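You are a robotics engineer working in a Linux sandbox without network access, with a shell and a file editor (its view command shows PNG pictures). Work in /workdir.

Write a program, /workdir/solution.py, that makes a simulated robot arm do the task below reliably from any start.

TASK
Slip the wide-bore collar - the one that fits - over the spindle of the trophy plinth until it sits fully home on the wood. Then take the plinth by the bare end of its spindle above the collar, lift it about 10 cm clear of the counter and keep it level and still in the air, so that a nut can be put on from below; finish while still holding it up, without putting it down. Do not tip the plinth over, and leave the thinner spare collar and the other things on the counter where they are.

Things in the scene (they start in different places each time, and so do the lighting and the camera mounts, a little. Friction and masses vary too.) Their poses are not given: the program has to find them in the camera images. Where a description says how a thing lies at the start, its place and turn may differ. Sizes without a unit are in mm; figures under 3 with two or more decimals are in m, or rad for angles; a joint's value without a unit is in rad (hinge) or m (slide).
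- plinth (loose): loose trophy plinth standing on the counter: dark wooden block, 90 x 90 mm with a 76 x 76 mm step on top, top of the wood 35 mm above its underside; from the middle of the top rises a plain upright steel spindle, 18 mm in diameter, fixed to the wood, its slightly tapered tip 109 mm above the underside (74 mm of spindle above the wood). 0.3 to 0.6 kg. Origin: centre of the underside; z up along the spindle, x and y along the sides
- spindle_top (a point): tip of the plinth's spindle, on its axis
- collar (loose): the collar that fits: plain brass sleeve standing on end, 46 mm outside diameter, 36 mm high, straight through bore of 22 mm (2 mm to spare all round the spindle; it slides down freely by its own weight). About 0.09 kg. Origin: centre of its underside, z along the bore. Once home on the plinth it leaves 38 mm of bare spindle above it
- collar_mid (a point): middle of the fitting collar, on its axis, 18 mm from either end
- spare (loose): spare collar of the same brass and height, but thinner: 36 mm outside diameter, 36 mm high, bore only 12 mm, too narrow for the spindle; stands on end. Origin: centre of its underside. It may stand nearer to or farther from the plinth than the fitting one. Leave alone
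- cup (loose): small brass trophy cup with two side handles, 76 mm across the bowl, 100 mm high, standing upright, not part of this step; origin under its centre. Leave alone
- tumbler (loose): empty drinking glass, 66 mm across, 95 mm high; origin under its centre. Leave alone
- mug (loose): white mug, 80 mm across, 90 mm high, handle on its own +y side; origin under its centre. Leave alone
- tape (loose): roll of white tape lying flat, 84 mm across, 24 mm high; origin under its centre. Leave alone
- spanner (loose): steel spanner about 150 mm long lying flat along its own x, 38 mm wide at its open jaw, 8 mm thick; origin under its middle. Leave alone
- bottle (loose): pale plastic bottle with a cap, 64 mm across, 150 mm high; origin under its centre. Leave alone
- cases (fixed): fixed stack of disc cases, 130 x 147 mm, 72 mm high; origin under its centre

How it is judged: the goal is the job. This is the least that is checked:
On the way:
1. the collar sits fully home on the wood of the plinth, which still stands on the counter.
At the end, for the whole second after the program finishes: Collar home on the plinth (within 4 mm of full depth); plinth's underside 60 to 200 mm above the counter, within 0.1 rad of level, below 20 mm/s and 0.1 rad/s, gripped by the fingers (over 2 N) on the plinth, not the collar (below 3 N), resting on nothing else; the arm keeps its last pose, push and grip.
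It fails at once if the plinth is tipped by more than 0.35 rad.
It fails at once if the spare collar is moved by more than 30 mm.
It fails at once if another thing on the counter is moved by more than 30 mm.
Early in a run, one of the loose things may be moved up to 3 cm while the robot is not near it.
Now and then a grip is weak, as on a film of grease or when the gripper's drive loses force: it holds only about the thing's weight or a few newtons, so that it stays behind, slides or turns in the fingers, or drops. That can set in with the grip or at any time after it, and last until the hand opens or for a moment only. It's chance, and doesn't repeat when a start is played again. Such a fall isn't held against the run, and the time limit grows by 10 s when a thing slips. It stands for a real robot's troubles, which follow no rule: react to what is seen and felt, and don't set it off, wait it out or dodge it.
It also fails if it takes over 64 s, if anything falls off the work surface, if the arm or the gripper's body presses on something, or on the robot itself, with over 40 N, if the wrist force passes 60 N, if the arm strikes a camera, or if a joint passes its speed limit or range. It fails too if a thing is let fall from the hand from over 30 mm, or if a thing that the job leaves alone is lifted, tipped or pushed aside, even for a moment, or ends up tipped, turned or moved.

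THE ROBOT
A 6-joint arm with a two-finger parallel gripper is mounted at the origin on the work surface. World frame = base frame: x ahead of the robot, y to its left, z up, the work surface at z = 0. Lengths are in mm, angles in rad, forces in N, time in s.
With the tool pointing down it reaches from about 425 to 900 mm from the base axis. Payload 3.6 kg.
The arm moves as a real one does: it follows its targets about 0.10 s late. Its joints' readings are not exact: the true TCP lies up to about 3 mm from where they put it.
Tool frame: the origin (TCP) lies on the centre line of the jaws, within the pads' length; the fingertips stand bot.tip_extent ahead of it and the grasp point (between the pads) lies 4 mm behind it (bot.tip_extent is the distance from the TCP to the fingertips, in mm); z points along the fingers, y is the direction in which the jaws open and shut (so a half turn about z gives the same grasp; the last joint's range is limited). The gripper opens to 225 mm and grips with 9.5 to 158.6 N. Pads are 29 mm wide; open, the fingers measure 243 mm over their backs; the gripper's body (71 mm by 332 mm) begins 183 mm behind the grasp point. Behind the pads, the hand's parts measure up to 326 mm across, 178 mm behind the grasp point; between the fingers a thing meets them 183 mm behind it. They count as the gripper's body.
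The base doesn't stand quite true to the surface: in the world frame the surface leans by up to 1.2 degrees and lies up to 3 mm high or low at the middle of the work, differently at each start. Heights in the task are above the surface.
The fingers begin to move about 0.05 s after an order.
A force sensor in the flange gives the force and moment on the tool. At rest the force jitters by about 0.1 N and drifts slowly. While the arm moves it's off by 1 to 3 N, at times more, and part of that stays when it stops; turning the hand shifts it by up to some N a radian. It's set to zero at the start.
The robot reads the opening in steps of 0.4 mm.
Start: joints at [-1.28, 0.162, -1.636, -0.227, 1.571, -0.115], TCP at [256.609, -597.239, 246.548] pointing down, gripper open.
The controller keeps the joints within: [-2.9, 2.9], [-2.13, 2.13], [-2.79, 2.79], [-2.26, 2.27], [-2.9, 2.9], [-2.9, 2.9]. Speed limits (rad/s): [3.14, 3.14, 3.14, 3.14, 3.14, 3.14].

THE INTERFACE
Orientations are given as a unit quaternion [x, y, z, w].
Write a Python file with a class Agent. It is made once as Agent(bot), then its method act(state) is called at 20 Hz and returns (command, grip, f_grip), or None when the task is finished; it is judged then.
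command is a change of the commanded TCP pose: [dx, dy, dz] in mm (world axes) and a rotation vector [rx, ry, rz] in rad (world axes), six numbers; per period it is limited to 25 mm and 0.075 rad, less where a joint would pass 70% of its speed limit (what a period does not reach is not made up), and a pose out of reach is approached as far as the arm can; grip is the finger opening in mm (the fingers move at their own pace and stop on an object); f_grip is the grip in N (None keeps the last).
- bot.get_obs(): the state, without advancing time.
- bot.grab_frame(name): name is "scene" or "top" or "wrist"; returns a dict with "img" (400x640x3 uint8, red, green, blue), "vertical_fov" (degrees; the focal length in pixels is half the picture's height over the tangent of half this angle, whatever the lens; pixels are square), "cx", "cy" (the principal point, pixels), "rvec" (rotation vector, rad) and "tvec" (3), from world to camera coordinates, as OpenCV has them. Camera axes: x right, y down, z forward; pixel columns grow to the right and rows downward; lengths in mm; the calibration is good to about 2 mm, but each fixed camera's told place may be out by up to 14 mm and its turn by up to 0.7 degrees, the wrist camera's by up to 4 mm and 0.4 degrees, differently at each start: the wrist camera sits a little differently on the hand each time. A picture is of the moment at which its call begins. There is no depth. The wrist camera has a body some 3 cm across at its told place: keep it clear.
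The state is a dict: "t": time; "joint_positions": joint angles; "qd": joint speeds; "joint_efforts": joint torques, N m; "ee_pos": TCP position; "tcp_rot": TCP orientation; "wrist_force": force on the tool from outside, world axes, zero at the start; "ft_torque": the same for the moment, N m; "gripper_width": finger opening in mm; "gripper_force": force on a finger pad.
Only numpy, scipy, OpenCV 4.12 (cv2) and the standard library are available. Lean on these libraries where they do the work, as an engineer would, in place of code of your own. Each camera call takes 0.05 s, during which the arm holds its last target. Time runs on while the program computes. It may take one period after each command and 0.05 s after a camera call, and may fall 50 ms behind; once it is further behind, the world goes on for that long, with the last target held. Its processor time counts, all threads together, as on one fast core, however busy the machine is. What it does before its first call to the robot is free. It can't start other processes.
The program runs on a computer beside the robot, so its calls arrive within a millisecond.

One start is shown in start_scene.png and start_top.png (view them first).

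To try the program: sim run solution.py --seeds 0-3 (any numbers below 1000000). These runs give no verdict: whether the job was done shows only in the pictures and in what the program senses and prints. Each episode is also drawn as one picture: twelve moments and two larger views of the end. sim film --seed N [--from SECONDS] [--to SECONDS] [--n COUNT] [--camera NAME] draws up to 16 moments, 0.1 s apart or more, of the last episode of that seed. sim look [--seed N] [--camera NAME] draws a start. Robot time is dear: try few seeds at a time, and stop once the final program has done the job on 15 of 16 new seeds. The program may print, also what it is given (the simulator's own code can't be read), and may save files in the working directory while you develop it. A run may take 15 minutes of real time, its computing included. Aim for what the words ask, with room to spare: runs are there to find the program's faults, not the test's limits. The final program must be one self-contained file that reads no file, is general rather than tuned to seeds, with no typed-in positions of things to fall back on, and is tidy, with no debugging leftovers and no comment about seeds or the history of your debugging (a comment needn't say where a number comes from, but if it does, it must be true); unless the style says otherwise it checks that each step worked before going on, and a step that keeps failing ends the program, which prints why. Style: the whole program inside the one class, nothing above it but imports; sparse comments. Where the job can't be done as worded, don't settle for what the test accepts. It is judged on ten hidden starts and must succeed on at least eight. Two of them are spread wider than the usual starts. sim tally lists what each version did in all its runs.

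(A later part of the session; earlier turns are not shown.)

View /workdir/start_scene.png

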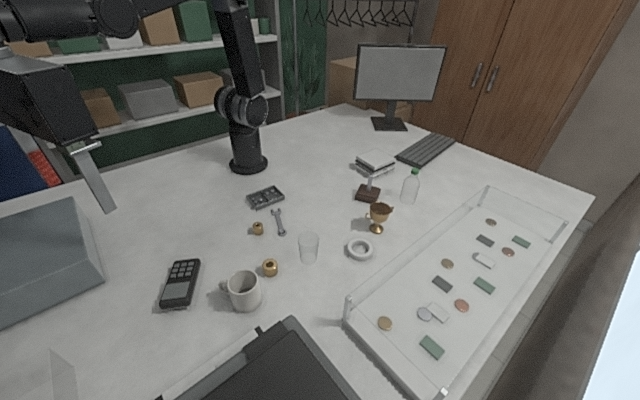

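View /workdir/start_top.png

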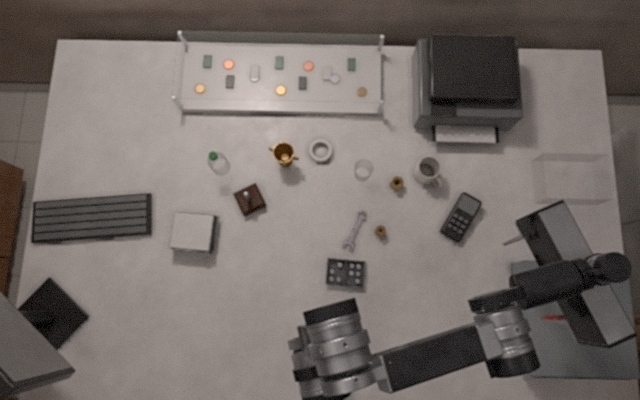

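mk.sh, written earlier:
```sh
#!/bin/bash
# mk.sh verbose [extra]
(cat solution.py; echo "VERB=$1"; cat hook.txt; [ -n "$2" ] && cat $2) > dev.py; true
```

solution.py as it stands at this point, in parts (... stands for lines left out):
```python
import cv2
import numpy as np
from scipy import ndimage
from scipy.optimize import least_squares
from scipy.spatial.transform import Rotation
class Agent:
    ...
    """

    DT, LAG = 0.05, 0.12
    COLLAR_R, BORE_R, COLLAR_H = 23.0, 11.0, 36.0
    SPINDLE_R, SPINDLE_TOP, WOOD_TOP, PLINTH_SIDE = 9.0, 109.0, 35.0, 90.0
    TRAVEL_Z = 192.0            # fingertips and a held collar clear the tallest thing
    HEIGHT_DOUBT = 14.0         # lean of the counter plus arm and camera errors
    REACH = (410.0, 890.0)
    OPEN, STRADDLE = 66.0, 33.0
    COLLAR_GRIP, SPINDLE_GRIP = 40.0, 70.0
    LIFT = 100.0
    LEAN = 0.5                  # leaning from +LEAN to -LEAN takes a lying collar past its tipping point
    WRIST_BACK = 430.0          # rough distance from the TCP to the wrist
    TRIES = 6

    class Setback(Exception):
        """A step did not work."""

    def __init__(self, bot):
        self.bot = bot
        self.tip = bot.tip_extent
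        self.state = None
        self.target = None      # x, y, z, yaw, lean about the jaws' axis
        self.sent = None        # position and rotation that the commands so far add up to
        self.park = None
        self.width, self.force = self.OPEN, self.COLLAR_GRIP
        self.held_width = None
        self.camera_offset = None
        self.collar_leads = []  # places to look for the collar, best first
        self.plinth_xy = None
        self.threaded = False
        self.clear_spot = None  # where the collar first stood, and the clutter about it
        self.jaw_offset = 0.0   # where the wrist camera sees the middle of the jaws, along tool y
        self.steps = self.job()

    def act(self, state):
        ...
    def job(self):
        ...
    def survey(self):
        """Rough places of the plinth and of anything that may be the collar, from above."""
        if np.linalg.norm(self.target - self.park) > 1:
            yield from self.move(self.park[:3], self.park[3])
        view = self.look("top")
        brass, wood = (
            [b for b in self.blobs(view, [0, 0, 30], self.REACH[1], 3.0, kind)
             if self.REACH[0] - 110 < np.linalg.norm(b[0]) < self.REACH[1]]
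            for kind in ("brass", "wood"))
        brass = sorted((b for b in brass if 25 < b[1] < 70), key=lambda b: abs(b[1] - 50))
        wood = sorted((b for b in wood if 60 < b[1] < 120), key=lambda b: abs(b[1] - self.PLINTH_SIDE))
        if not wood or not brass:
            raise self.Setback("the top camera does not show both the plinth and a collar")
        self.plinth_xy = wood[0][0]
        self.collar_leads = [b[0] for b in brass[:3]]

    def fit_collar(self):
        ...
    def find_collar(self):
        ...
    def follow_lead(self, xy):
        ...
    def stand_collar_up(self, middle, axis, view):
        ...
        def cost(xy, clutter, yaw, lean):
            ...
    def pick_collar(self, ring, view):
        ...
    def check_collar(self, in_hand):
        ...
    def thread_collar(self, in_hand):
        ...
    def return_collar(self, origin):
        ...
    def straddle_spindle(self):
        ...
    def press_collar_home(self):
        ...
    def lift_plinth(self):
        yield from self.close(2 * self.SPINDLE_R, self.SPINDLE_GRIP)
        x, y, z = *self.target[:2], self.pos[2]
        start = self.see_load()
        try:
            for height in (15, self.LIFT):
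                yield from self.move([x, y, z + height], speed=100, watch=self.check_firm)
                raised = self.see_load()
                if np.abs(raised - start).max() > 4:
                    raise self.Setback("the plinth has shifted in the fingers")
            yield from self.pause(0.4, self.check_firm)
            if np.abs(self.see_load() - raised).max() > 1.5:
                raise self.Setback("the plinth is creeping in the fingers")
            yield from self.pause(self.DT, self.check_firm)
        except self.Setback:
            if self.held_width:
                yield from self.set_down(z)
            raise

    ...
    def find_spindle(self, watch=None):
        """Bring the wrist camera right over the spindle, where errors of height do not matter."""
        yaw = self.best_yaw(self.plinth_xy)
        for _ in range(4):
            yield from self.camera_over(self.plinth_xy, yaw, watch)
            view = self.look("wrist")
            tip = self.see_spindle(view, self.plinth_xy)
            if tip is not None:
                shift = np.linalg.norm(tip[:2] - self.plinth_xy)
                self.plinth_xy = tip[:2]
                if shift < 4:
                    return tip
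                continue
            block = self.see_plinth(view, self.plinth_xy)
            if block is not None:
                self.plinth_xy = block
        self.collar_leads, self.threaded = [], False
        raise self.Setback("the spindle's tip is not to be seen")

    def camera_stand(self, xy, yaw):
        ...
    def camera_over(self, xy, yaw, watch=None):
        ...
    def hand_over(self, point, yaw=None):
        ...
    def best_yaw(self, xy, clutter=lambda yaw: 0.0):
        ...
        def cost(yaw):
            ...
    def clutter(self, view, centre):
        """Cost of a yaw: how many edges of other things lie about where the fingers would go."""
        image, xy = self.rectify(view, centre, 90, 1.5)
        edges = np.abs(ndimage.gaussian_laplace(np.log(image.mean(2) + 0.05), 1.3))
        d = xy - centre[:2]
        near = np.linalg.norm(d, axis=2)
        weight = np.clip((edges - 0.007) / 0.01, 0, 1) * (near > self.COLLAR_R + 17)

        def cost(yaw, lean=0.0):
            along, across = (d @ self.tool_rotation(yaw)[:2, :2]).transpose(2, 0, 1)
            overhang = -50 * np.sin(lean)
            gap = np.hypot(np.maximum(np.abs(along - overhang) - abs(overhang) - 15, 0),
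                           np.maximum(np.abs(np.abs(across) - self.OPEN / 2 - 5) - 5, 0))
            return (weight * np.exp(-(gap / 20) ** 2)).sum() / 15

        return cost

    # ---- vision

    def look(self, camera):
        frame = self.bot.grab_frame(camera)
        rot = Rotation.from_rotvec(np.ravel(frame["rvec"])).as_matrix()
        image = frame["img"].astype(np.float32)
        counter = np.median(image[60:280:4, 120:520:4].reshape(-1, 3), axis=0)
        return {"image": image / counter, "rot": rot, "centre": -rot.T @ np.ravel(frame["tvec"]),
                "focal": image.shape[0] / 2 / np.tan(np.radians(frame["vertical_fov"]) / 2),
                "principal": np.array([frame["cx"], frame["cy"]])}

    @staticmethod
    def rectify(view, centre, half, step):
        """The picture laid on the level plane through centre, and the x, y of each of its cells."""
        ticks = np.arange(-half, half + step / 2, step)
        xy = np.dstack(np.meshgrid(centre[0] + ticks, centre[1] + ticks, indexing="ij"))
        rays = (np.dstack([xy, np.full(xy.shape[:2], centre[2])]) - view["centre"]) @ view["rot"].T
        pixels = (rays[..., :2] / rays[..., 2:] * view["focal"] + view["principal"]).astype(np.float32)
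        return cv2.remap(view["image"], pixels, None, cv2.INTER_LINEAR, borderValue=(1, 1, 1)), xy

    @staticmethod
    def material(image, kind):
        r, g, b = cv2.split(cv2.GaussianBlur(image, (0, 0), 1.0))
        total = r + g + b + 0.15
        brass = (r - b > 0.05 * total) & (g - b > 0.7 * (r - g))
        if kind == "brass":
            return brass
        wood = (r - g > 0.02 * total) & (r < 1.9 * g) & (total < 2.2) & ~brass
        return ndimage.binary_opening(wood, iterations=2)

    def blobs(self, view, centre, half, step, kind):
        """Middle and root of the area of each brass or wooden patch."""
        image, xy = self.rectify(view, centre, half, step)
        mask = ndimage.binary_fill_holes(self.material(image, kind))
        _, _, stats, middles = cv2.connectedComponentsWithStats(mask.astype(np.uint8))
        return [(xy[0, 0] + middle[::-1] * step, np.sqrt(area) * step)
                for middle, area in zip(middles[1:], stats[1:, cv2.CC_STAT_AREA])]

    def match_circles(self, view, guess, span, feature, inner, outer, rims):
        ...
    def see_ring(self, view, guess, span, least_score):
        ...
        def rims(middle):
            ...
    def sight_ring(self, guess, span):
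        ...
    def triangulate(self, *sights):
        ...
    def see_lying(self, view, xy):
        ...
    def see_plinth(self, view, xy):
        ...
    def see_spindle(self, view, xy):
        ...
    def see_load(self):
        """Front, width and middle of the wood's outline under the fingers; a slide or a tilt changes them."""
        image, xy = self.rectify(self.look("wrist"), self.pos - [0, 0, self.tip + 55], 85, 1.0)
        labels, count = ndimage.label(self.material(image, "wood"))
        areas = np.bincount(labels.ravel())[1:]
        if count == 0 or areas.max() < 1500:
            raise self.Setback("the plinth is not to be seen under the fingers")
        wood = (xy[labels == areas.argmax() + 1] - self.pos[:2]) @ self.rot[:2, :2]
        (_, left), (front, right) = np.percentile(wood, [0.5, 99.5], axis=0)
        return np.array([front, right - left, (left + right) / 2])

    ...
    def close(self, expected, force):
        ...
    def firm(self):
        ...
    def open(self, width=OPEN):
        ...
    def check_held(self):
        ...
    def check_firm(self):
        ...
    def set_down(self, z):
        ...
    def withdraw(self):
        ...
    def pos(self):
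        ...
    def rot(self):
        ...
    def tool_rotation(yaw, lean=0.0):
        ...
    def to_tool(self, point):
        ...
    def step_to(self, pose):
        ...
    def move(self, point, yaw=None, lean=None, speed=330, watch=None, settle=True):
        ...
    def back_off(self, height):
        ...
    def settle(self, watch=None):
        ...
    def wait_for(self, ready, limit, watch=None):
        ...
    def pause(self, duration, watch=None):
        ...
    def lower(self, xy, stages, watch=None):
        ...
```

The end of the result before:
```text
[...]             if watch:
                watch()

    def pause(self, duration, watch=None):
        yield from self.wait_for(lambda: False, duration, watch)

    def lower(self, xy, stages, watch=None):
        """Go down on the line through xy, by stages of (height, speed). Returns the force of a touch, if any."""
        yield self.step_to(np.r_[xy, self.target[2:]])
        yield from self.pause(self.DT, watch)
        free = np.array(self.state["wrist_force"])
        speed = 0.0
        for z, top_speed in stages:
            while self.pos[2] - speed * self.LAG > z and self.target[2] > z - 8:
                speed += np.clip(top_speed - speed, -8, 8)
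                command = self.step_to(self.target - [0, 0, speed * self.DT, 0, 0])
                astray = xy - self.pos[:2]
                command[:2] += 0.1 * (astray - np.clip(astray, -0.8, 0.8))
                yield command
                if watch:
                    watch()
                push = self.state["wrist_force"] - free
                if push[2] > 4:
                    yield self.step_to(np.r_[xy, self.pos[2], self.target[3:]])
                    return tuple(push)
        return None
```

```bash
cd /workdir; cat > t11.py <<'E'
import pickle,numpy as np,solution,cv2,glob
class B: tip_extent=8
class A(solution.Agent):
    def match_circles(s,*a):
        r=super().match_circles(*a); s.r=r; return r
b=B();a=A(b);R={'cup':[],'spare':[],'collar':[]}
V=[dict(v,image=v['image'].astype('f4')) for f in glob.glob('d/r_*') for n,s,v in pickle.load(open(f,'rb'))[0] if n=='wrist' and s['ee_pos'][2]>170 and s['gripper_force']<1]
for n,s,f in pickle.load(open('d/probe.pk','rb'))[3:8]:
    b.grab_frame=lambda _:f;V.append(a.look(''))
for v in V:
    c=v['centre'][:2]
    for p,z in a.blobs(v,[*c,36],200,1.5,'brass'):
        if z>30:
            a.see_ring(v,[*p,36],45 if z>60 else 15,0);R['cup' if z>60 else 'spare' if z<41 else 'collar'].append(round(a.r[2],2))
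for k in R:print(k,sorted(R[k]))
E
python3 t11.py
```

```text
cup [0.38, 0.42, 0.42, 0.43, 0.43, 0.43]
spare [0.29, 0.43, 0.44, 0.44, 0.44, 0.44, 0.44, 0.44, 0.45, 0.45, 0.45, 0.46, 0.47, 0.49, 0.49, 0.5]
collar [0.5, 0.51, 0.52, 0.53, 0.54, 0.54, 0.57, 0.87, 0.88, 0.88, 0.88, 0.88, 0.88, 0.88, 0.88, 0.88, 0.88, 0.89, 0.89, 0.89, 0.89, 0.9, 0.9, 0.9, 0.9, 0.9]
```

```bash
cd /workdir; python3 - <<'E'
s=open('solution.py').read()
def rep(a,b,n=1):
    global s
    assert s.count(a)==n,(a,s.count(a)); s=s.replace(a,b)
rep("90, 0.62)","90, 0.68)")
rep("if self.REACH[0] - 110 < np.linalg.norm(b[0]) < self.REACH[1]]","if self.BASE_ZONE < np.linalg.norm(b[0]) < self.REACH[1]]")
rep("    REACH = (410.0, 890.0)\n","    REACH = (410.0, 890.0)\n    BASE_ZONE = 300.0           # nothing this near the base is looked for\n")
open('solution.py','w').write(s)
E
sim run solution.py --seeds 100-107
```

```text
seed 100: ran (26.87 s, 0.07 s of it while the program computed)
  peaks (forces smoothed over 0.04 s; joint_speed as a share of its limit): {'wrist_N': 12.63, 'joint_speed': 0.47}
  printed:
    Done: the collar is home and the plinth is held up.
seed 101: ran (27.8 s)
  peaks (forces smoothed over 0.04 s; joint_speed as a share of its limit): {'wrist_N': 9.34, 'joint_speed': 0.49}
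  printed:
    Done: the collar is home and the plinth is held up.
seed 102: ran (38.92 s, 0.07 s of it while the program computed)
  peaks (forces smoothed over 0.04 s; joint_speed as a share of its limit): {'wrist_N': 12.9, 'joint_speed': 0.41}
  printed:
    27.4 s: the grip has gone weak
    Done: the collar is home and the plinth is held up.
seed 103: ran (25.6 s)
  peaks (forces smoothed over 0.04 s; joint_speed as a share of its limit): {'wrist_N': 13.87, 'joint_speed': 0.24}
  printed:
    Done: the collar is home and the plinth is held up.
seed 104: ran (28.7 s)
  peaks (forces smoothed over 0.04 s; joint_speed as a share of its limit): {'wrist_N': 12.43, 'joint_speed': 0.47}
  printed:
    Done: the collar is home and the plinth is held up.
seed 105: ran (26.1 s)
  peaks (forces smoothed over 0.04 s; joint_speed as a share of its limit): {'wrist_N': 14.52, 'joint_speed': 0.47}
  printed:
    Done: the collar is home and the plinth is held up.
seed 106: ran (27.11 s, 0.06 s of it while the program computed)
  peaks (forces smoothed over 0.04 s; joint_speed as a share of its limit): {'wrist_N': 13.69, 'joint_speed': 0.45}
  printed:
    Done: the collar is home and the plinth is held up.
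seed 107: ran (26.25 s)
  peaks (forces smoothed over 0.04 s; joint_speed as a share of its limit): {'wrist_N': 13.61, 'joint_speed': 0.4}
  printed:
    Done: the collar is home and the plinth is held up.
seed 100 drawn, picture: /workdir/pics/film_34_100.png
seed 101 drawn, picture: /workdir/pics/film_34_101.png
seed 102 drawn, picture: /workdir/pics/film_34_102.png
seed 103 drawn, picture: /workdir/pics/film_34_103.png
seed 104 drawn, picture: /workdir/pics/film_34_104.png
seed 105 drawn, picture: /workdir/pics/film_34_105.png
seed 106 drawn, picture: /workdir/pics/film_34_106.png
seed 107 drawn, picture: /workdir/pics/film_34_107.png
8 run
```

```bash
cd /workdir; cat > sheet.py <<'E'
import cv2,numpy as np,glob,sys
rows=[]
for s in range(int(sys.argv[1]),int(sys.argv[1])+8):
    im=cv2.imread(sorted(glob.glob(f'pics/film_*_{s}.png'))[-1])
    a=cv2.resize(im[60:225,60:260],(300,248),interpolation=cv2.INTER_CUBIC);b=cv2.resize(im[510:675,960:1160],(300,248),interpolation=cv2.INTER_CUBIC)
    rows.append(cv2.putText(np.hstack([a,b,im[790:1038,180:420]]),str(s),(5,20),0,.7,(0,255,255),2))
cv2.imwrite('m.png',np.vstack([np.hstack(rows[k:k+2]) for k in range(0,8,2)]))
E
python3 sheet.py 100
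```

View /workdir/m.png

View /workdir/pics/film_34_102.png

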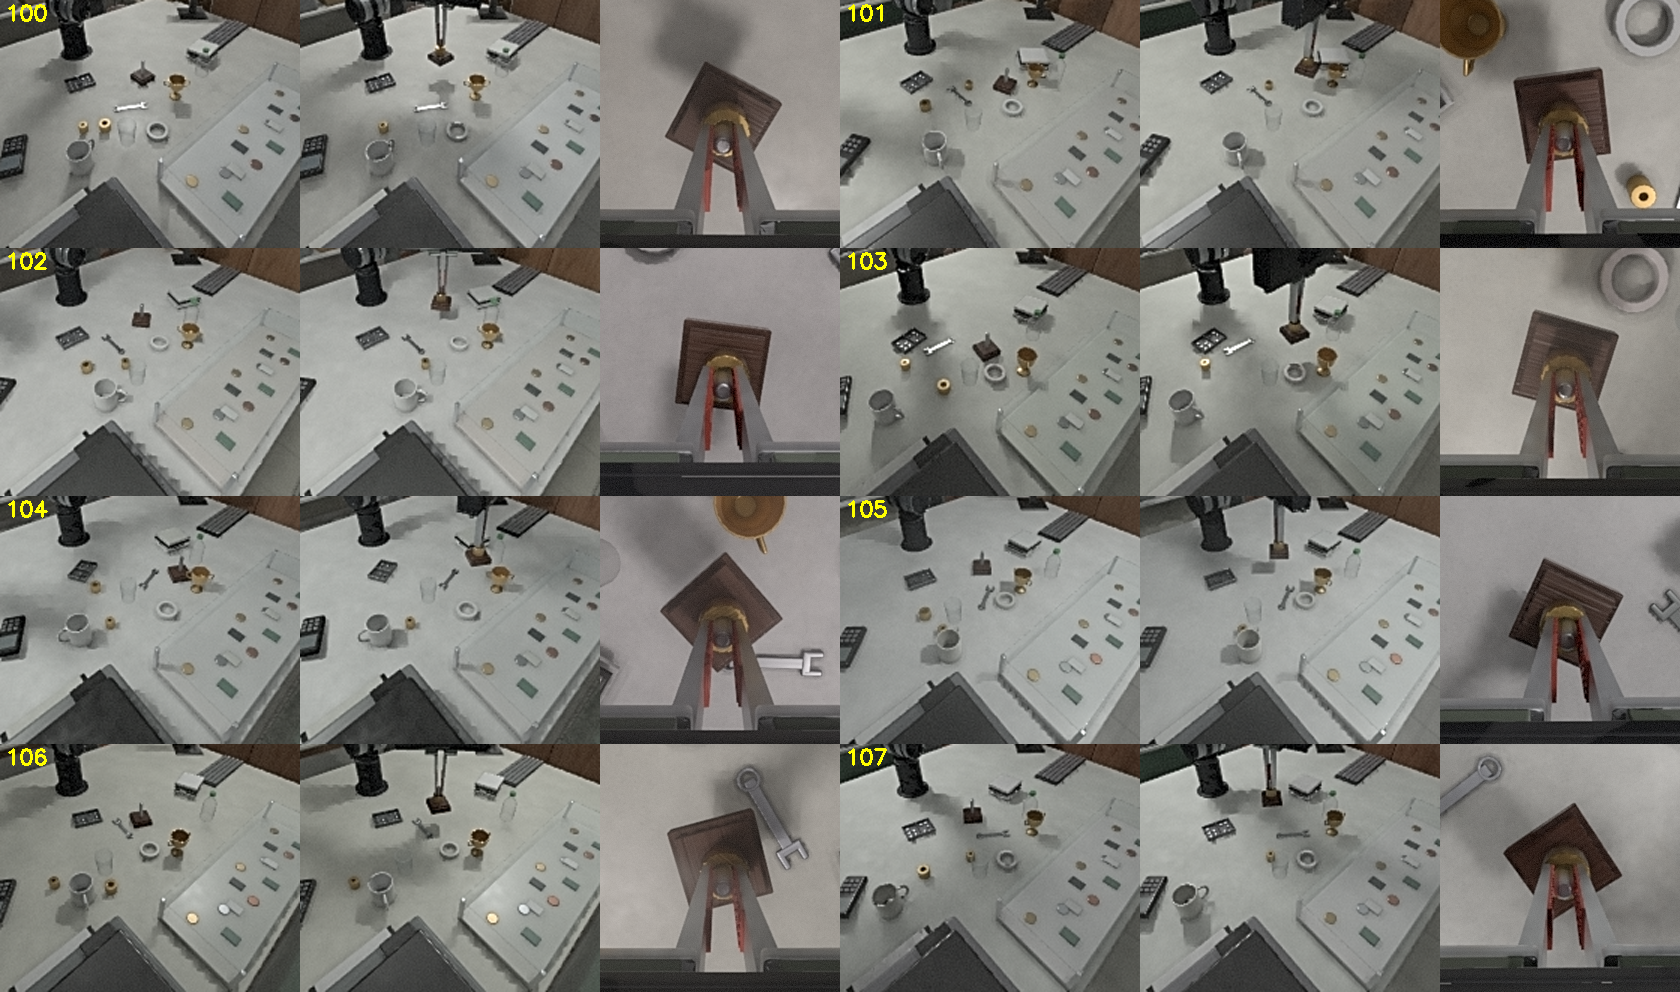

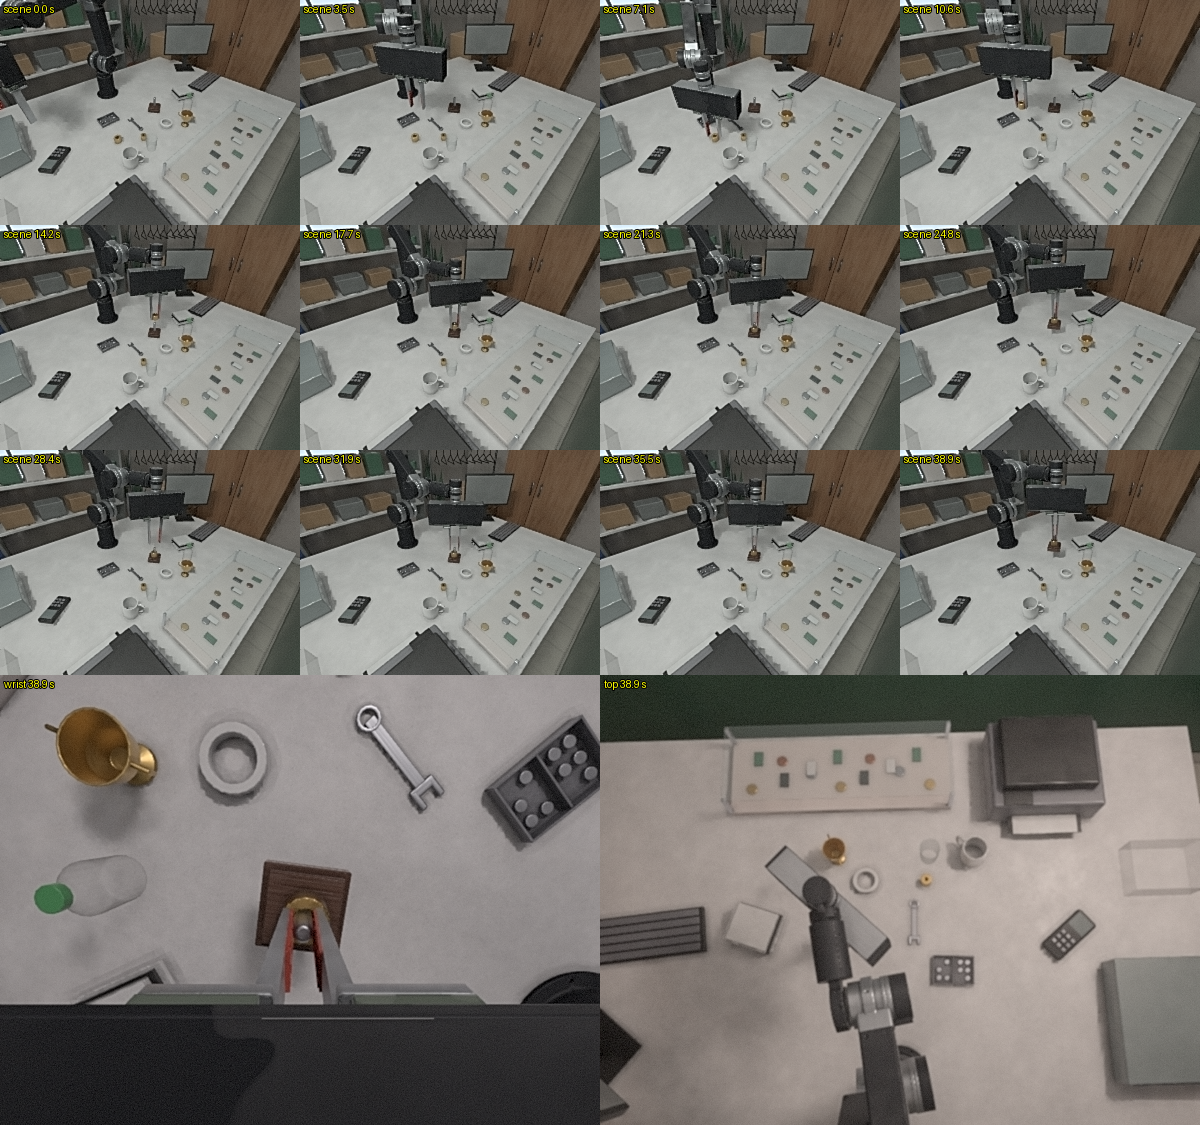

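```bash
cd /workdir; sim run solution.py --seeds 108-115 | grep -v drawn; python3 sheet.py 108
```

View /workdir/m.png

```text
seed 108: ran (27.02 s, 0.07 s of it while the program computed)
  peaks (forces smoothed over 0.04 s; joint_speed as a share of its limit): {'wrist_N': 12.52, 'joint_speed': 0.49}
  printed:
    Done: the collar is home and the plinth is held up.
seed 109: ran (26.21 s, 0.06 s of it while the program computed)
  peaks (forces smoothed over 0.04 s; joint_speed as a share of its limit): {'wrist_N': 12.64, 'joint_speed': 0.41}
  printed:
    Done: the collar is home and the plinth is held up.
seed 110: ran (36.96 s, 0.06 s of it while the program computed)
  peaks (forces smoothed over 0.04 s; joint_speed as a share of its limit): {'wrist_N': 10.45, 'joint_speed': 0.38}
  printed:
    25.7 s: the grip has gone weak
    Done: the collar is home and the plinth is held up.
seed 111: ran (27.75 s, 0.05 s of it while the program computed)
  peaks (forces smoothed over 0.04 s; joint_speed as a share of its limit): {'wrist_N': 15.04, 'joint_speed': 0.46}
  printed:
    Done: the collar is home and the plinth is held up.
seed 112: ran (26.9 s)
  peaks (forces smoothed over 0.04 s; joint_speed as a share of its limit): {'wrist_N': 10.16, 'joint_speed': 0.5}
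  printed:
    Done: the collar is home and the plinth is held up.
seed 113: ran (25.7 s)
  peaks (forces smoothed over 0.04 s; joint_speed as a share of its limit): {'wrist_N': 11.63, 'joint_speed': 0.48}
  printed:
    Done: the collar is home and the plinth is held up.
seed 114: ran (27.33 s, 0.08 s of it while the program computed)
  peaks (forces smoothed over 0.04 s; joint_speed as a share of its limit): {'wrist_N': 12.62, 'joint_speed': 0.43}
  printed:
    Done: the collar is home and the plinth is held up.
seed 115: ran (28.15 s)
  peaks (forces smoothed over 0.04 s; joint_speed as a share of its limit): {'wrist_N': 12.93, 'joint_speed': 0.48}
  printed:
    Done: the collar is home and the plinth is held up.
8 run
```

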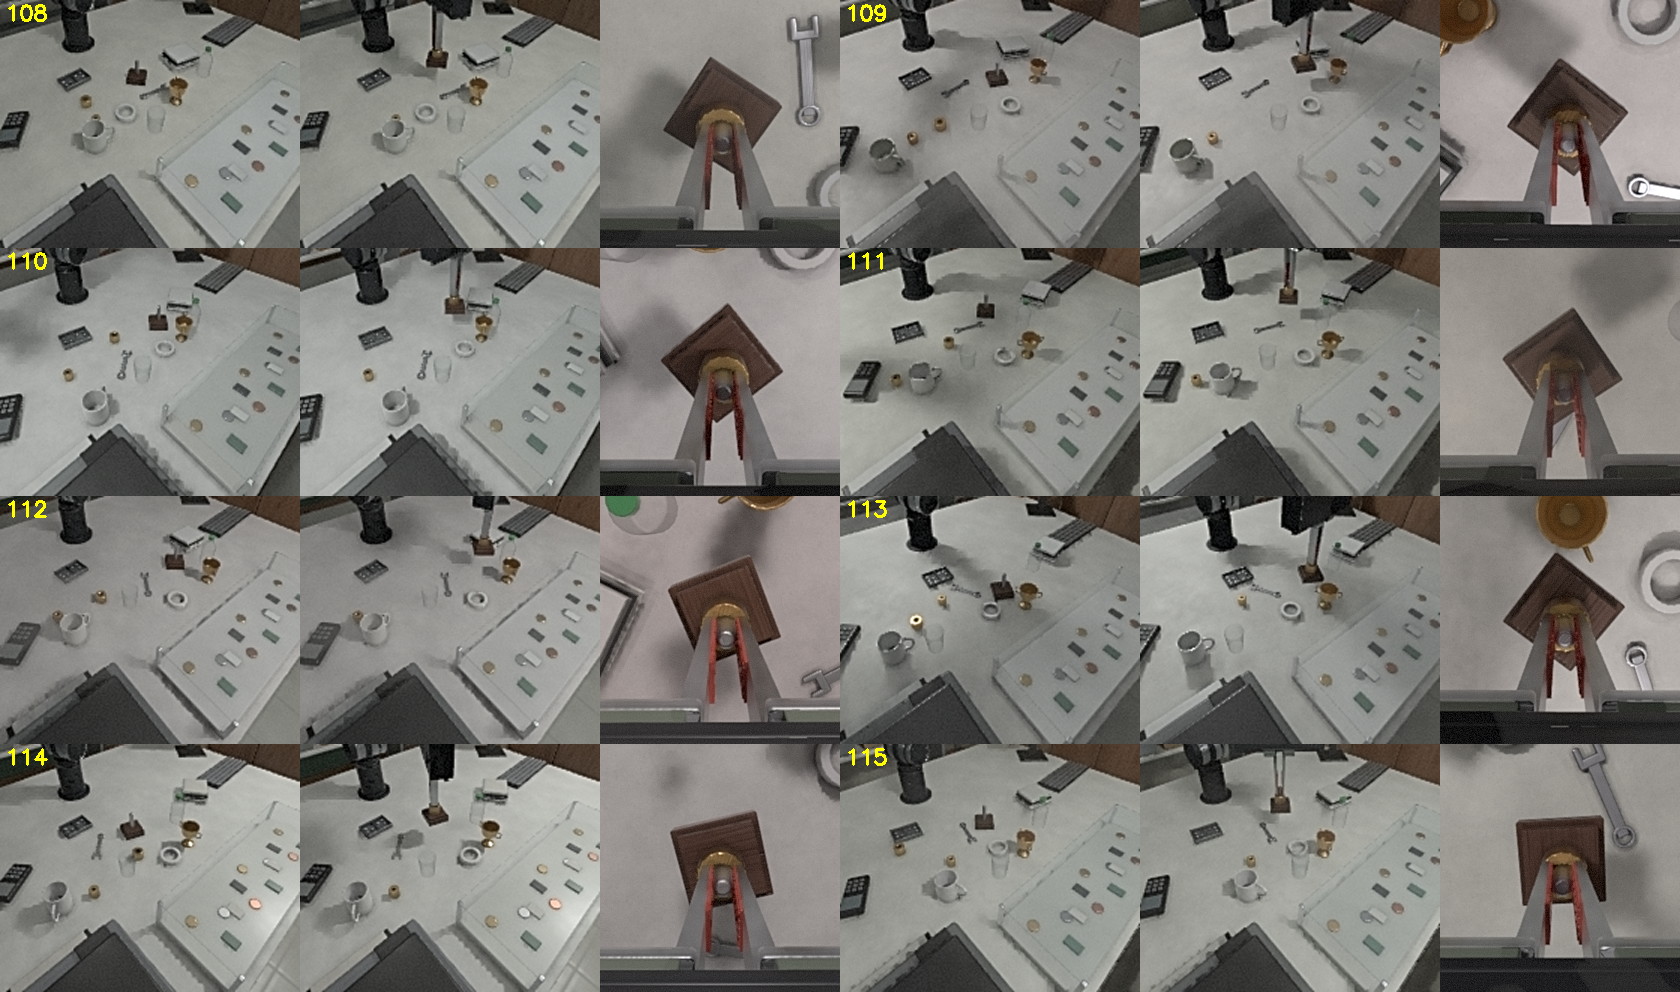

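```bash
cd /workdir; sim tally | tail -30; rm -rf d t[0-9]*.py probe*.py dev.py v1.py hook.txt inj.txt mk.sh sheet.py m.png __pycache__; ls; grep -n -i -E "seed|pickle|debug" solution.py; wc -l solution.py
```

```text
version 1, probe.py: 1 runs, on seeds 1; peak wrist force 5 N, highest fall 0 mm, largest shift of a thing to be left alone 0 mm
version 2, probe2.py: 2 runs, on seeds 2-3; peak wrist force 46 N, highest fall 0 mm, largest shift of a thing to be left alone 0 mm
version 3, dev.py: 3 runs, on seeds 1-3; peak wrist force 28 N, highest fall 1 mm, largest shift of a thing to be left alone 0 mm
version 4, dev.py: 4 runs, on seeds 1-4; peak wrist force 16 N, highest fall 2 mm, largest shift of a thing to be left alone 25 mm
version 5, dev.py: 6 runs, on seeds 4-9; peak wrist force 14 N, highest fall 0 mm, largest shift of a thing to be left alone 0 mm
version 6, dev.py: 3 runs, on seeds 10-12; peak wrist force 7 N, highest fall 134 mm, largest shift of a thing to be left alone 2 mm
version 7, dev.py: 1 runs, on seeds 13; peak wrist force 13 N, highest fall 26 mm, largest shift of a thing to be left alone 0 mm
version 8, dev.py: 1 runs, on seeds 14; peak wrist force 12 N, highest fall 49 mm, largest shift of a thing to be left alone 0 mm
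version 9, dev.py: 1 runs, on seeds 15; peak wrist force 12 N, highest fall 0 mm, largest shift of a thing to be left alone 0 mm
version 10, dev.py: 1 runs, on seeds 16; peak wrist force 12 N, highest fall 66 mm, largest shift of a thing to be left alone 0 mm
version 11, dev.py: 3 runs, on seeds 10-12; peak wrist force 14 N, highest fall 133 mm, largest shift of a thing to be left alone 2 mm
version 12, solution.py as it stands: 16 runs, on seeds 100-115; peak wrist force 15 N, highest fall 1 mm, largest shift of a thing to be left alone 0 mm
pics
solution.py
start_scene.png
start_top.png
616 solution.py
```

```bash
cd /workdir; ls pics | grep film_10; python3 -c "
import cv2,numpy as np
R=[]
for s in (1,2,3,4):
    im=cv2.imread(f'pics/film_10_{s}.png')
    c=lambda k:cv2.resize(im[k//4*225+70:k//4*225+190,k%4*300+70:k%4*300+230],None,fx=2.6,fy=2.6,interpolation=cv2.INTER_CUBIC)
    R.append(np.hstack([c(k) for k in (0,2,5,11)]))
cv2.imwrite('/tmp/m.png',np.vstack(R))"
```

View /tmp/m.png

```text
film_10_1.png
film_10_2.png
film_10_3.png
film_10_4.png
```

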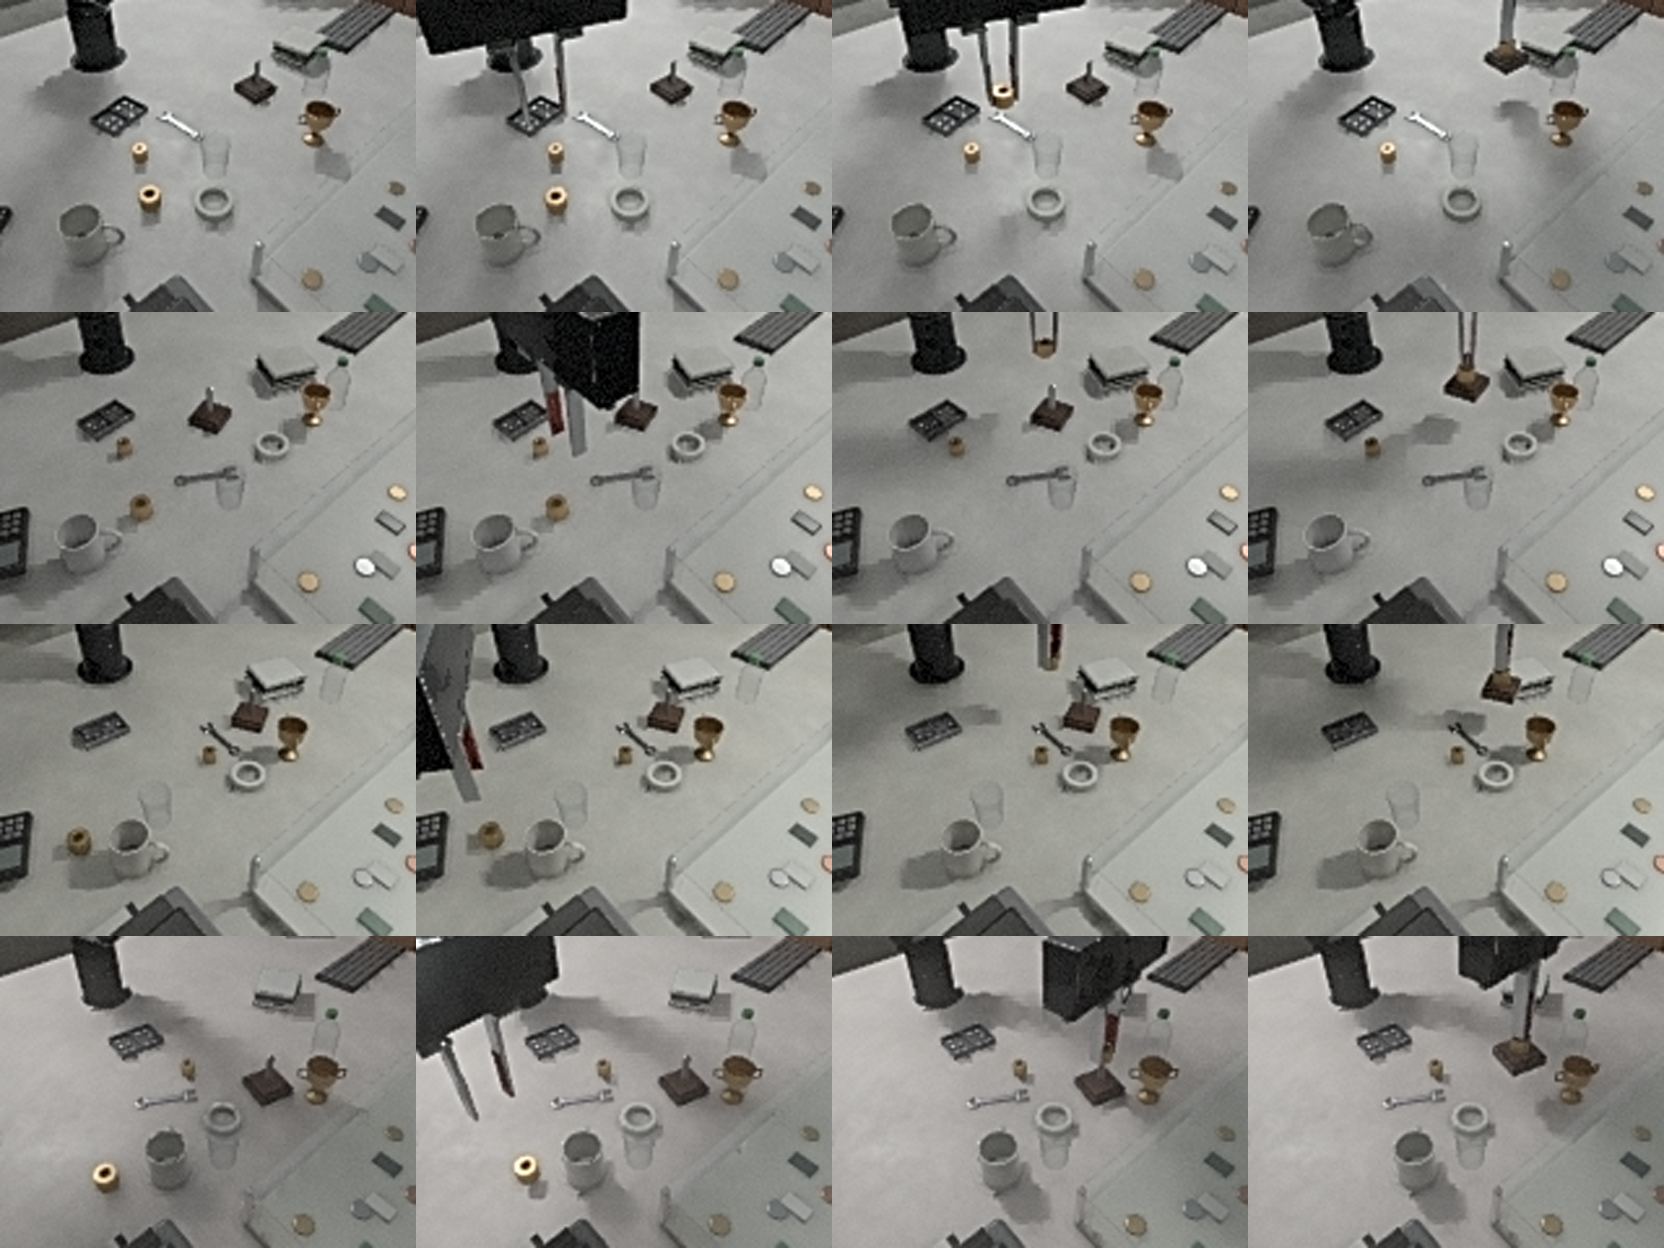

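```bash
cd /workdir; python3 - <<'E'
s=open('solution.py').read()
def rep(a,b,n=1):
    global s
    assert s.count(a)==n,(a,s.count(a)); s=s.replace(a,b)
rep("    LIFT = 100.0\n","    LIFT = 100.0\n    CUP_GAP, HANDLE_Z = 15.0, 85.0\n")
rep("        self.threaded = False\n        self.clear","        self.sidestep = None    # takes the plinth out from under the cup before it is lifted high\n        self.threaded = False\n        self.clear")
rep("                if shift < 4:\n","                if shift < 4:\n                    self.sidestep = self.plan_sidestep(view, tip[:2])\n")
rep('''            for height in (15, self.LIFT):
                yield from self.move([x, y, z + height], speed=100, watch=self.check_firm)
''','''            for offset in ([0, 0, 12], [*self.sidestep, 15], [*self.sidestep, self.LIFT]):
                yield from self.move(np.add([x, y, z], offset), speed=100, watch=self.check_firm)
''')
rep('''        edges = np.abs(ndimage.gaussian_laplace(np.log(image.mean(2) + 0.05), 1.3))
        d = xy - centre[:2]
        near = np.linalg.norm(d, axis=2)
        weight = np.clip((edges - 0.007) / 0.01, 0, 1) * (near > self.COLLAR_R + 17)
''','''        d = xy - centre[:2]
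        weight = self.sharp_edges(image) * (np.linalg.norm(d, axis=2) > self.COLLAR_R + 17)
''')
rep('''    # ---- vision
''','''    def plan_sidestep(self, view, centre):
        """Level shift that keeps the rising plinth clear of the cup's bowl and handles, which may overhang it."""
        image, xy = self.rectify(view, [*centre, 25], 70, 1.0)
        wood = xy[self.largest(self.material(image, "wood"))]
        turn = np.radians(cv2.minAreaRect(wood.astype(np.float32))[2])
        sides = Rotation.from_euler("z", turn).as_matrix()[:2, :2]

        def gap(points, shift):
            beyond = np.abs((points - centre - shift) @ sides) - self.PLINTH_SIDE / 2
            return np.linalg.norm(np.maximum(beyond, 0), axis=-1)

        image, xy = self.rectify(view, [*centre, self.HANDLE_Z], 135, 1.5)
        brass = self.material(image, "brass") & (np.linalg.norm(xy - centre, axis=2) > self.COLLAR_R + 10)
        labels, _ = ndimage.label(brass, np.ones((3, 3)))
        cup = xy[brass & (np.bincount(labels.ravel())[labels] > 150)]
        if len(cup) == 0 or gap(cup, 0).min() > self.CUP_GAP:
            return np.zeros(2)
        others = xy[(self.sharp_edges(image) > 0.5) & (gap(xy, 0) > 5)]

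        def cost(shift):
            short = max(0, self.CUP_GAP - gap(cup, shift).min())
            return 10 * short + np.linalg.norm(shift) + np.exp(-(gap(others, shift) / 6) ** 2).sum() / 8

        return min((np.array([x, y]) for x in range(-36, 37, 4) for y in range(-36, 37, 4)), key=cost)

    # ---- vision
''')
rep('''    def blobs(''','''    @staticmethod
    def sharp_edges(image):
        """0 to 1: high on the outlines of things, even of glass, and low on soft shadows."""
        return np.clip((np.abs(ndimage.gaussian_laplace(np.log(image.mean(2) + 0.05), 1.3)) - 0.007) / 0.01, 0, 1)

    @staticmethod
    def largest(mask):
        labels, _ = ndimage.label(mask)
        return mask & (labels == np.bincount(labels[mask], minlength=1).argmax())

    def blobs(''')
rep('''        labels, count = ndimage.label(self.material(image, "wood"))
        areas = np.bincount(labels.ravel())[1:]
        if count == 0 or areas.max() < 1500:
            raise self.Setback("the plinth is not to be seen under the fingers")
        wood = (xy[labels == areas.argmax() + 1] - self.pos[:2]) @ self.rot[:2, :2]
''','''        wood = (xy[self.largest(self.material(image, "wood"))] - self.pos[:2]) @ self.rot[:2, :2]
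        if len(wood) < 1500:
            raise self.Setback("the plinth is not to be seen under the fingers")
''')
open('solution.py','w').write(s)
E
(cat solution.py; cat <<'E'

Base=Agent
class Agent(Base):
    def plan_sidestep(s,v,c):
        r=super().plan_sidestep(v,c); print('sidestep',c.round(),r)
        im,xy=s.rectify(v,[*c,s.HANDLE_Z],135,1.5); o=np.clip(im*170,0,255).astype('u1')[...,::-1].copy(); m=o.copy(); m[s.material(im,'brass')]=(0,255,255)
        cv2.arrowedLine(m,(90,90),(90+int(r[1]),90+int(r[0])),(0,0,255),1)
        cv2.imwrite('side_%d_%d.png'%tuple(c),np.vstack([o,m])); return r
    def lift_plinth(s):
        F=[]
        for c in super().lift_plinth():
            yield c
            if s.held_width: F.append([s.pos[2],*s.state['wrist_force'],s.state['gripper_force']])
        F=np.array(F)[4:]; print('lift ranges',F.min(0).round(1),F.max(0).round(1))
E
) > dev.py; for s in 4 46 33; do sim run dev.py --seeds $s; done; sim tally | tail -2; python3 -c "
import cv2,glob,numpy as np
print(sorted(glob.glob('side_*')));cv2.imwrite('/tmp/m.png',cv2.resize(np.hstack([cv2.imread(f) for f in sorted(glob.glob('side_*'))]),None,fx=2.5,fy=2.5))"
```

View /tmp/m.png

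```text
seed 4: ran (30.72 s, 0.07 s of it while the program computed)
  peaks (forces smoothed over 0.04 s; joint_speed as a share of its limit): {'wrist_N': 13.31, 'joint_speed': 0.43}
  printed:
    4.2 s: the collar has moved between two looks
    11.2 s: the grip is weak, gripping again
    sidestep [653.  87.] [-12   8]
    lift ranges [93.1  2.6 -2.5 -7.3 70. ] [185.    6.6   0.6  -2.3  70. ]
    Done: the collar is home and the plinth is held up.
seed 4 drawn, picture: /workdir/pics/film_43_4.png
1 run
seed 46: ran (25.85 s)
  peaks (forces smoothed over 0.04 s; joint_speed as a share of its limit): {'wrist_N': 9.78, 'joint_speed': 0.25}
  printed:
    sidestep [644.  91.] [ 0 -4]
    lift ranges [90.4 -0.9 -2.5 -6.8 70. ] [183.1   0.8  -1.   -3.   70. ]
    Done: the collar is home and the plinth is held up.
seed 46 drawn, picture: /workdir/pics/film_44_46.png
1 run
seed 33: ran (25.82 s, 0.07 s of it while the program computed)
  peaks (forces smoothed over 0.04 s; joint_speed as a share of its limit): {'wrist_N': 13.27, 'joint_speed': 0.27}
  printed:
    sidestep [557.  72.] [-4  4]
    lift ranges [90.1 -1.8 -2.3 -7.7 70. ] [182.7   0.2  -1.   -4.4  70. ]
    Done: the collar is home and the plinth is held up.
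seed 33 drawn, picture: /workdir/pics/film_45_33.png
1 run
version 13, dev.py: 3 runs, on seeds 4,33,46; peak wrist force 13 N, highest fall 0 mm, largest shift of a thing to be left alone 0 mm
The program as it stands hasn't run.
['side_557_71.png', 'side_643_91.png', 'side_653_87.png']
```

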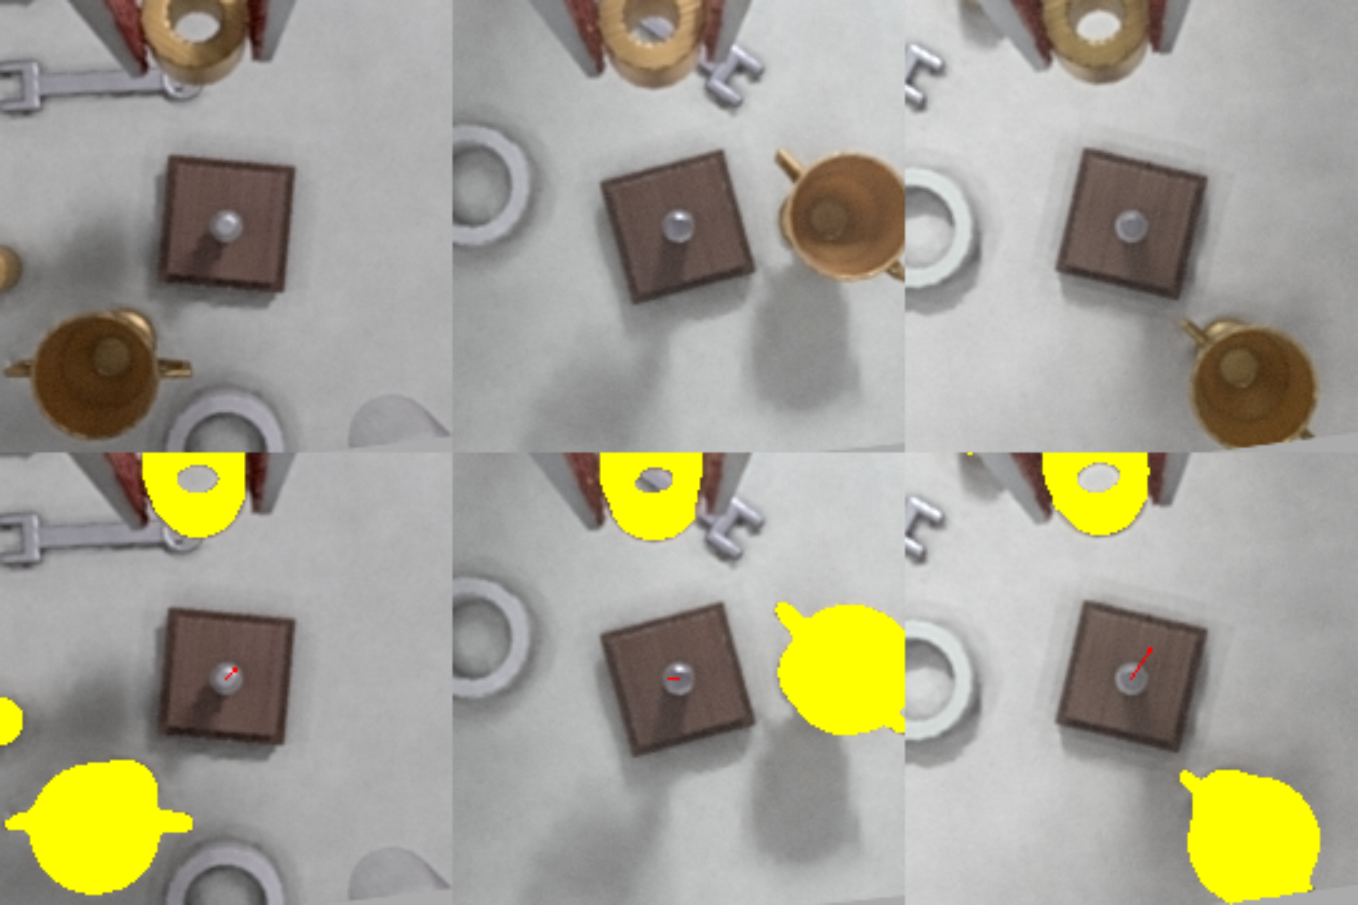

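```bash
cd /workdir; rm -f dev.py side_*.png; sim run solution.py --seeds 200-207 | grep -v -e drawn -e printed; sim tally | tail -1
```

```text
seed 200: ran (43.3 s)
  peaks (forces smoothed over 0.04 s; joint_speed as a share of its limit): {'wrist_N': 13.76, 'joint_speed': 0.25}
    23.4 s: the grip has gone weak
    31.6 s: the grip has gone weak
    Done: the collar is home and the plinth is held up.
seed 201: ran (27.15 s, 0.1 s of it while the program computed)
  peaks (forces smoothed over 0.04 s; joint_speed as a share of its limit): {'wrist_N': 11.73, 'joint_speed': 0.44}
    Done: the collar is home and the plinth is held up.
seed 202: ran (27.05 s)
  peaks (forces smoothed over 0.04 s; joint_speed as a share of its limit): {'wrist_N': 12.26, 'joint_speed': 0.47}
    Done: the collar is home and the plinth is held up.
seed 203: ran (28.4 s, 0.05 s of it while the program computed)
  peaks (forces smoothed over 0.04 s; joint_speed as a share of its limit): {'wrist_N': 11.53, 'joint_speed': 0.36}
    8.7 s: the grip is weak, gripping again
    Done: the collar is home and the plinth is held up.
seed 204: ran (27.6 s)
  peaks (forces smoothed over 0.04 s; joint_speed as a share of its limit): {'wrist_N': 14.77, 'joint_speed': 0.47}
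    9.0 s: the grip is weak, gripping again
    Done: the collar is home and the plinth is held up.
seed 205: ran (27.5 s)
  peaks (forces smoothed over 0.04 s; joint_speed as a share of its limit): {'wrist_N': 11.83, 'joint_speed': 0.48}
    Done: the collar is home and the plinth is held up.
seed 206: ran (26.26 s, 0.06 s of it while the program computed)
  peaks (forces smoothed over 0.04 s; joint_speed as a share of its limit): {'wrist_N': 12.96, 'joint_speed': 0.28}
    Done: the collar is home and the plinth is held up.
seed 207: ran (30.35 s, 0.05 s of it while the program computed)
  peaks (forces smoothed over 0.04 s; joint_speed as a share of its limit): {'wrist_N': 11.48, 'joint_speed': 0.47}
    4.0 s: the collar has moved between two looks
    Done: the collar is home and the plinth is held up.
8 run
version 14, solution.py as it stands: 8 runs, on seeds 200-207; peak wrist force 15 N, highest fall 0 mm, largest shift of a thing to be left alone 0 mm
```

```bash
cd /workdir; sim run solution.py --seeds 208-215 | grep -v -e drawn -e printed; sim tally | tail -1; python3 -c "
import cv2,numpy as np,glob
R=[]
for s in range(200,216):
    im=cv2.imread(glob.glob(f'pics/film_*_{s}.png')[-1])
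    R.append(cv2.putText(np.hstack([cv2.resize(im[510:645,1000:1150],(250,225),interpolation=cv2.INTER_CUBIC),im[800:1025,215:385]]),str(s),(5,20),0,.7,(0,255,255),2))
cv2.imwrite('/tmp/m.png',np.vstack([np.hstack(R[k:k+4]) for k in range(0,16,4)]))"
```

View /tmp/m.png

```text
seed 208: ran (26.41 s, 0.06 s of it while the program computed)
  peaks (forces smoothed over 0.04 s; joint_speed as a share of its limit): {'wrist_N': 12.48, 'joint_speed': 0.42}
    Done: the collar is home and the plinth is held up.
seed 209: ran (36.12 s, 0.07 s of it while the program computed)
  peaks (forces smoothed over 0.04 s; joint_speed as a share of its limit): {'wrist_N': 12.0, 'joint_speed': 0.45}
    8.4 s: the grip has gone weak
    Done: the collar is home and the plinth is held up.
seed 210: ran (26.85 s, 0.05 s of it while the program computed)
  peaks (forces smoothed over 0.04 s; joint_speed as a share of its limit): {'wrist_N': 12.71, 'joint_speed': 0.44}
    Done: the collar is home and the plinth is held up.
seed 211: ran (27.55 s)
  peaks (forces smoothed over 0.04 s; joint_speed as a share of its limit): {'wrist_N': 12.38, 'joint_speed': 0.47}
    Done: the collar is home and the plinth is held up.
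seed 212: ran (26.65 s)
  peaks (forces smoothed over 0.04 s; joint_speed as a share of its limit): {'wrist_N': 10.81, 'joint_speed': 0.36}
    Done: the collar is home and the plinth is held up.
seed 213: ran (46.28 s, 0.07 s of it while the program computed)
  peaks (forces smoothed over 0.04 s; joint_speed as a share of its limit): {'wrist_N': 16.24, 'joint_speed': 0.44}
    8.5 s: the grip has gone weak
    20.7 s: the grip has gone weak
    Done: the collar is home and the plinth is held up.
seed 214: ran (34.25 s)
  peaks (forces smoothed over 0.04 s; joint_speed as a share of its limit): {'wrist_N': 12.18, 'joint_speed': 0.49}
    8.4 s: the grip has gone weak
    Done: the collar is home and the plinth is held up.
seed 215: ran (26.41 s, 0.06 s of it while the program computed)
  peaks (forces smoothed over 0.04 s; joint_speed as a share of its limit): {'wrist_N': 12.06, 'joint_speed': 0.45}
    Done: the collar is home and the plinth is held up.
8 run
version 14, solution.py as it stands: 16 runs, on seeds 200-215; peak wrist force 16 N, highest fall 0 mm, largest shift of a thing to be left alone 0 mm
```

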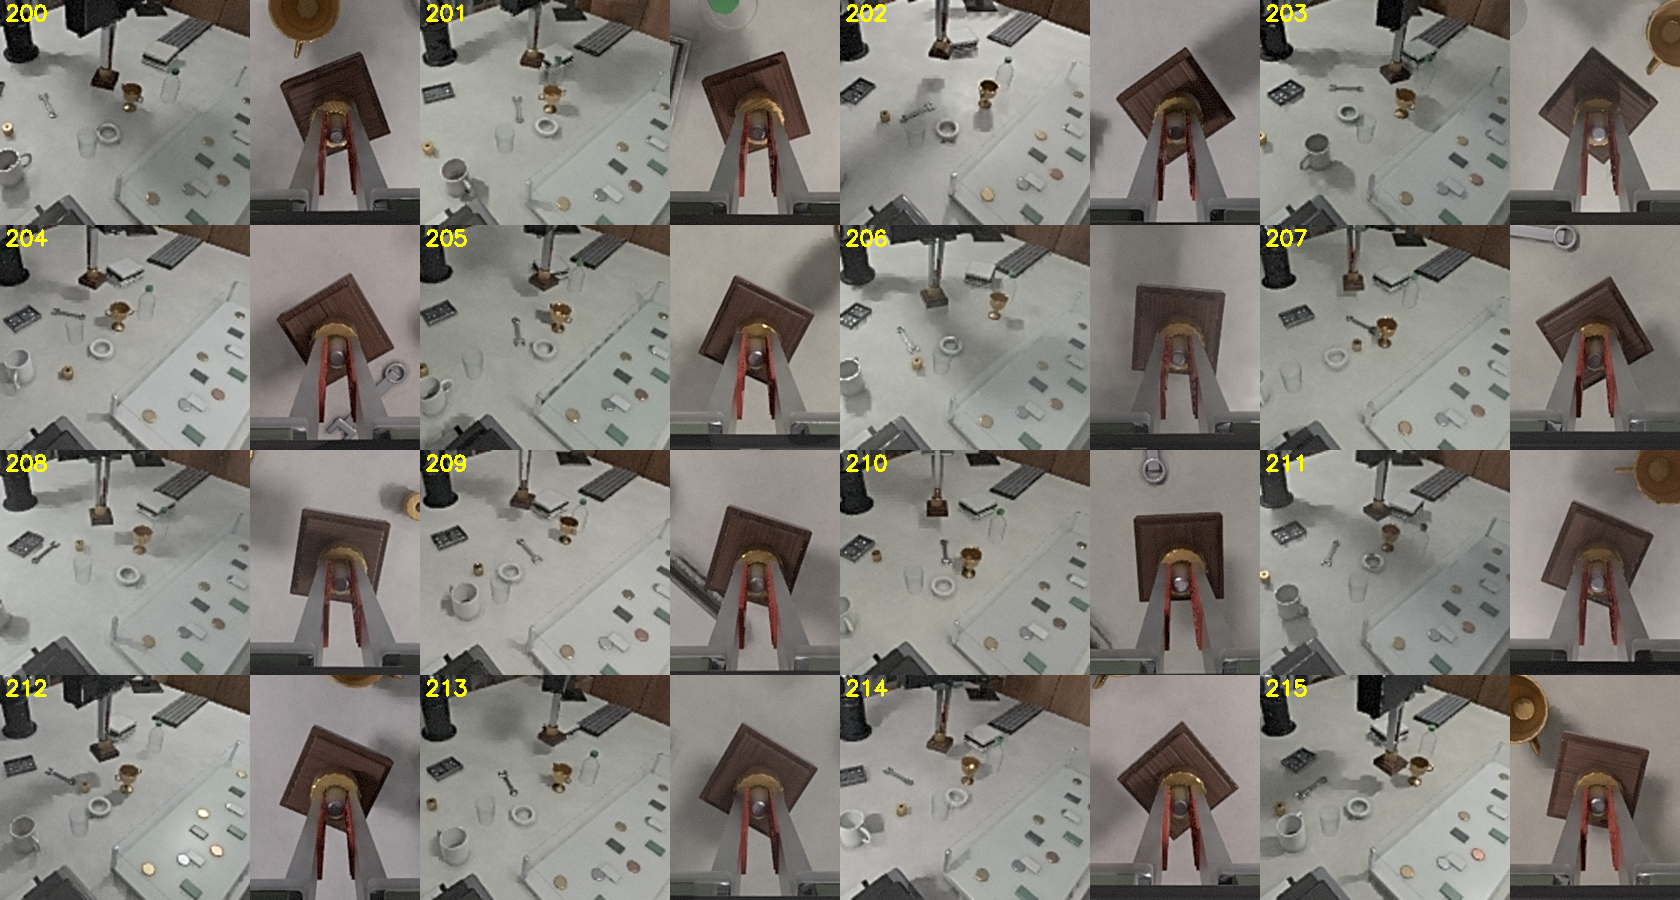

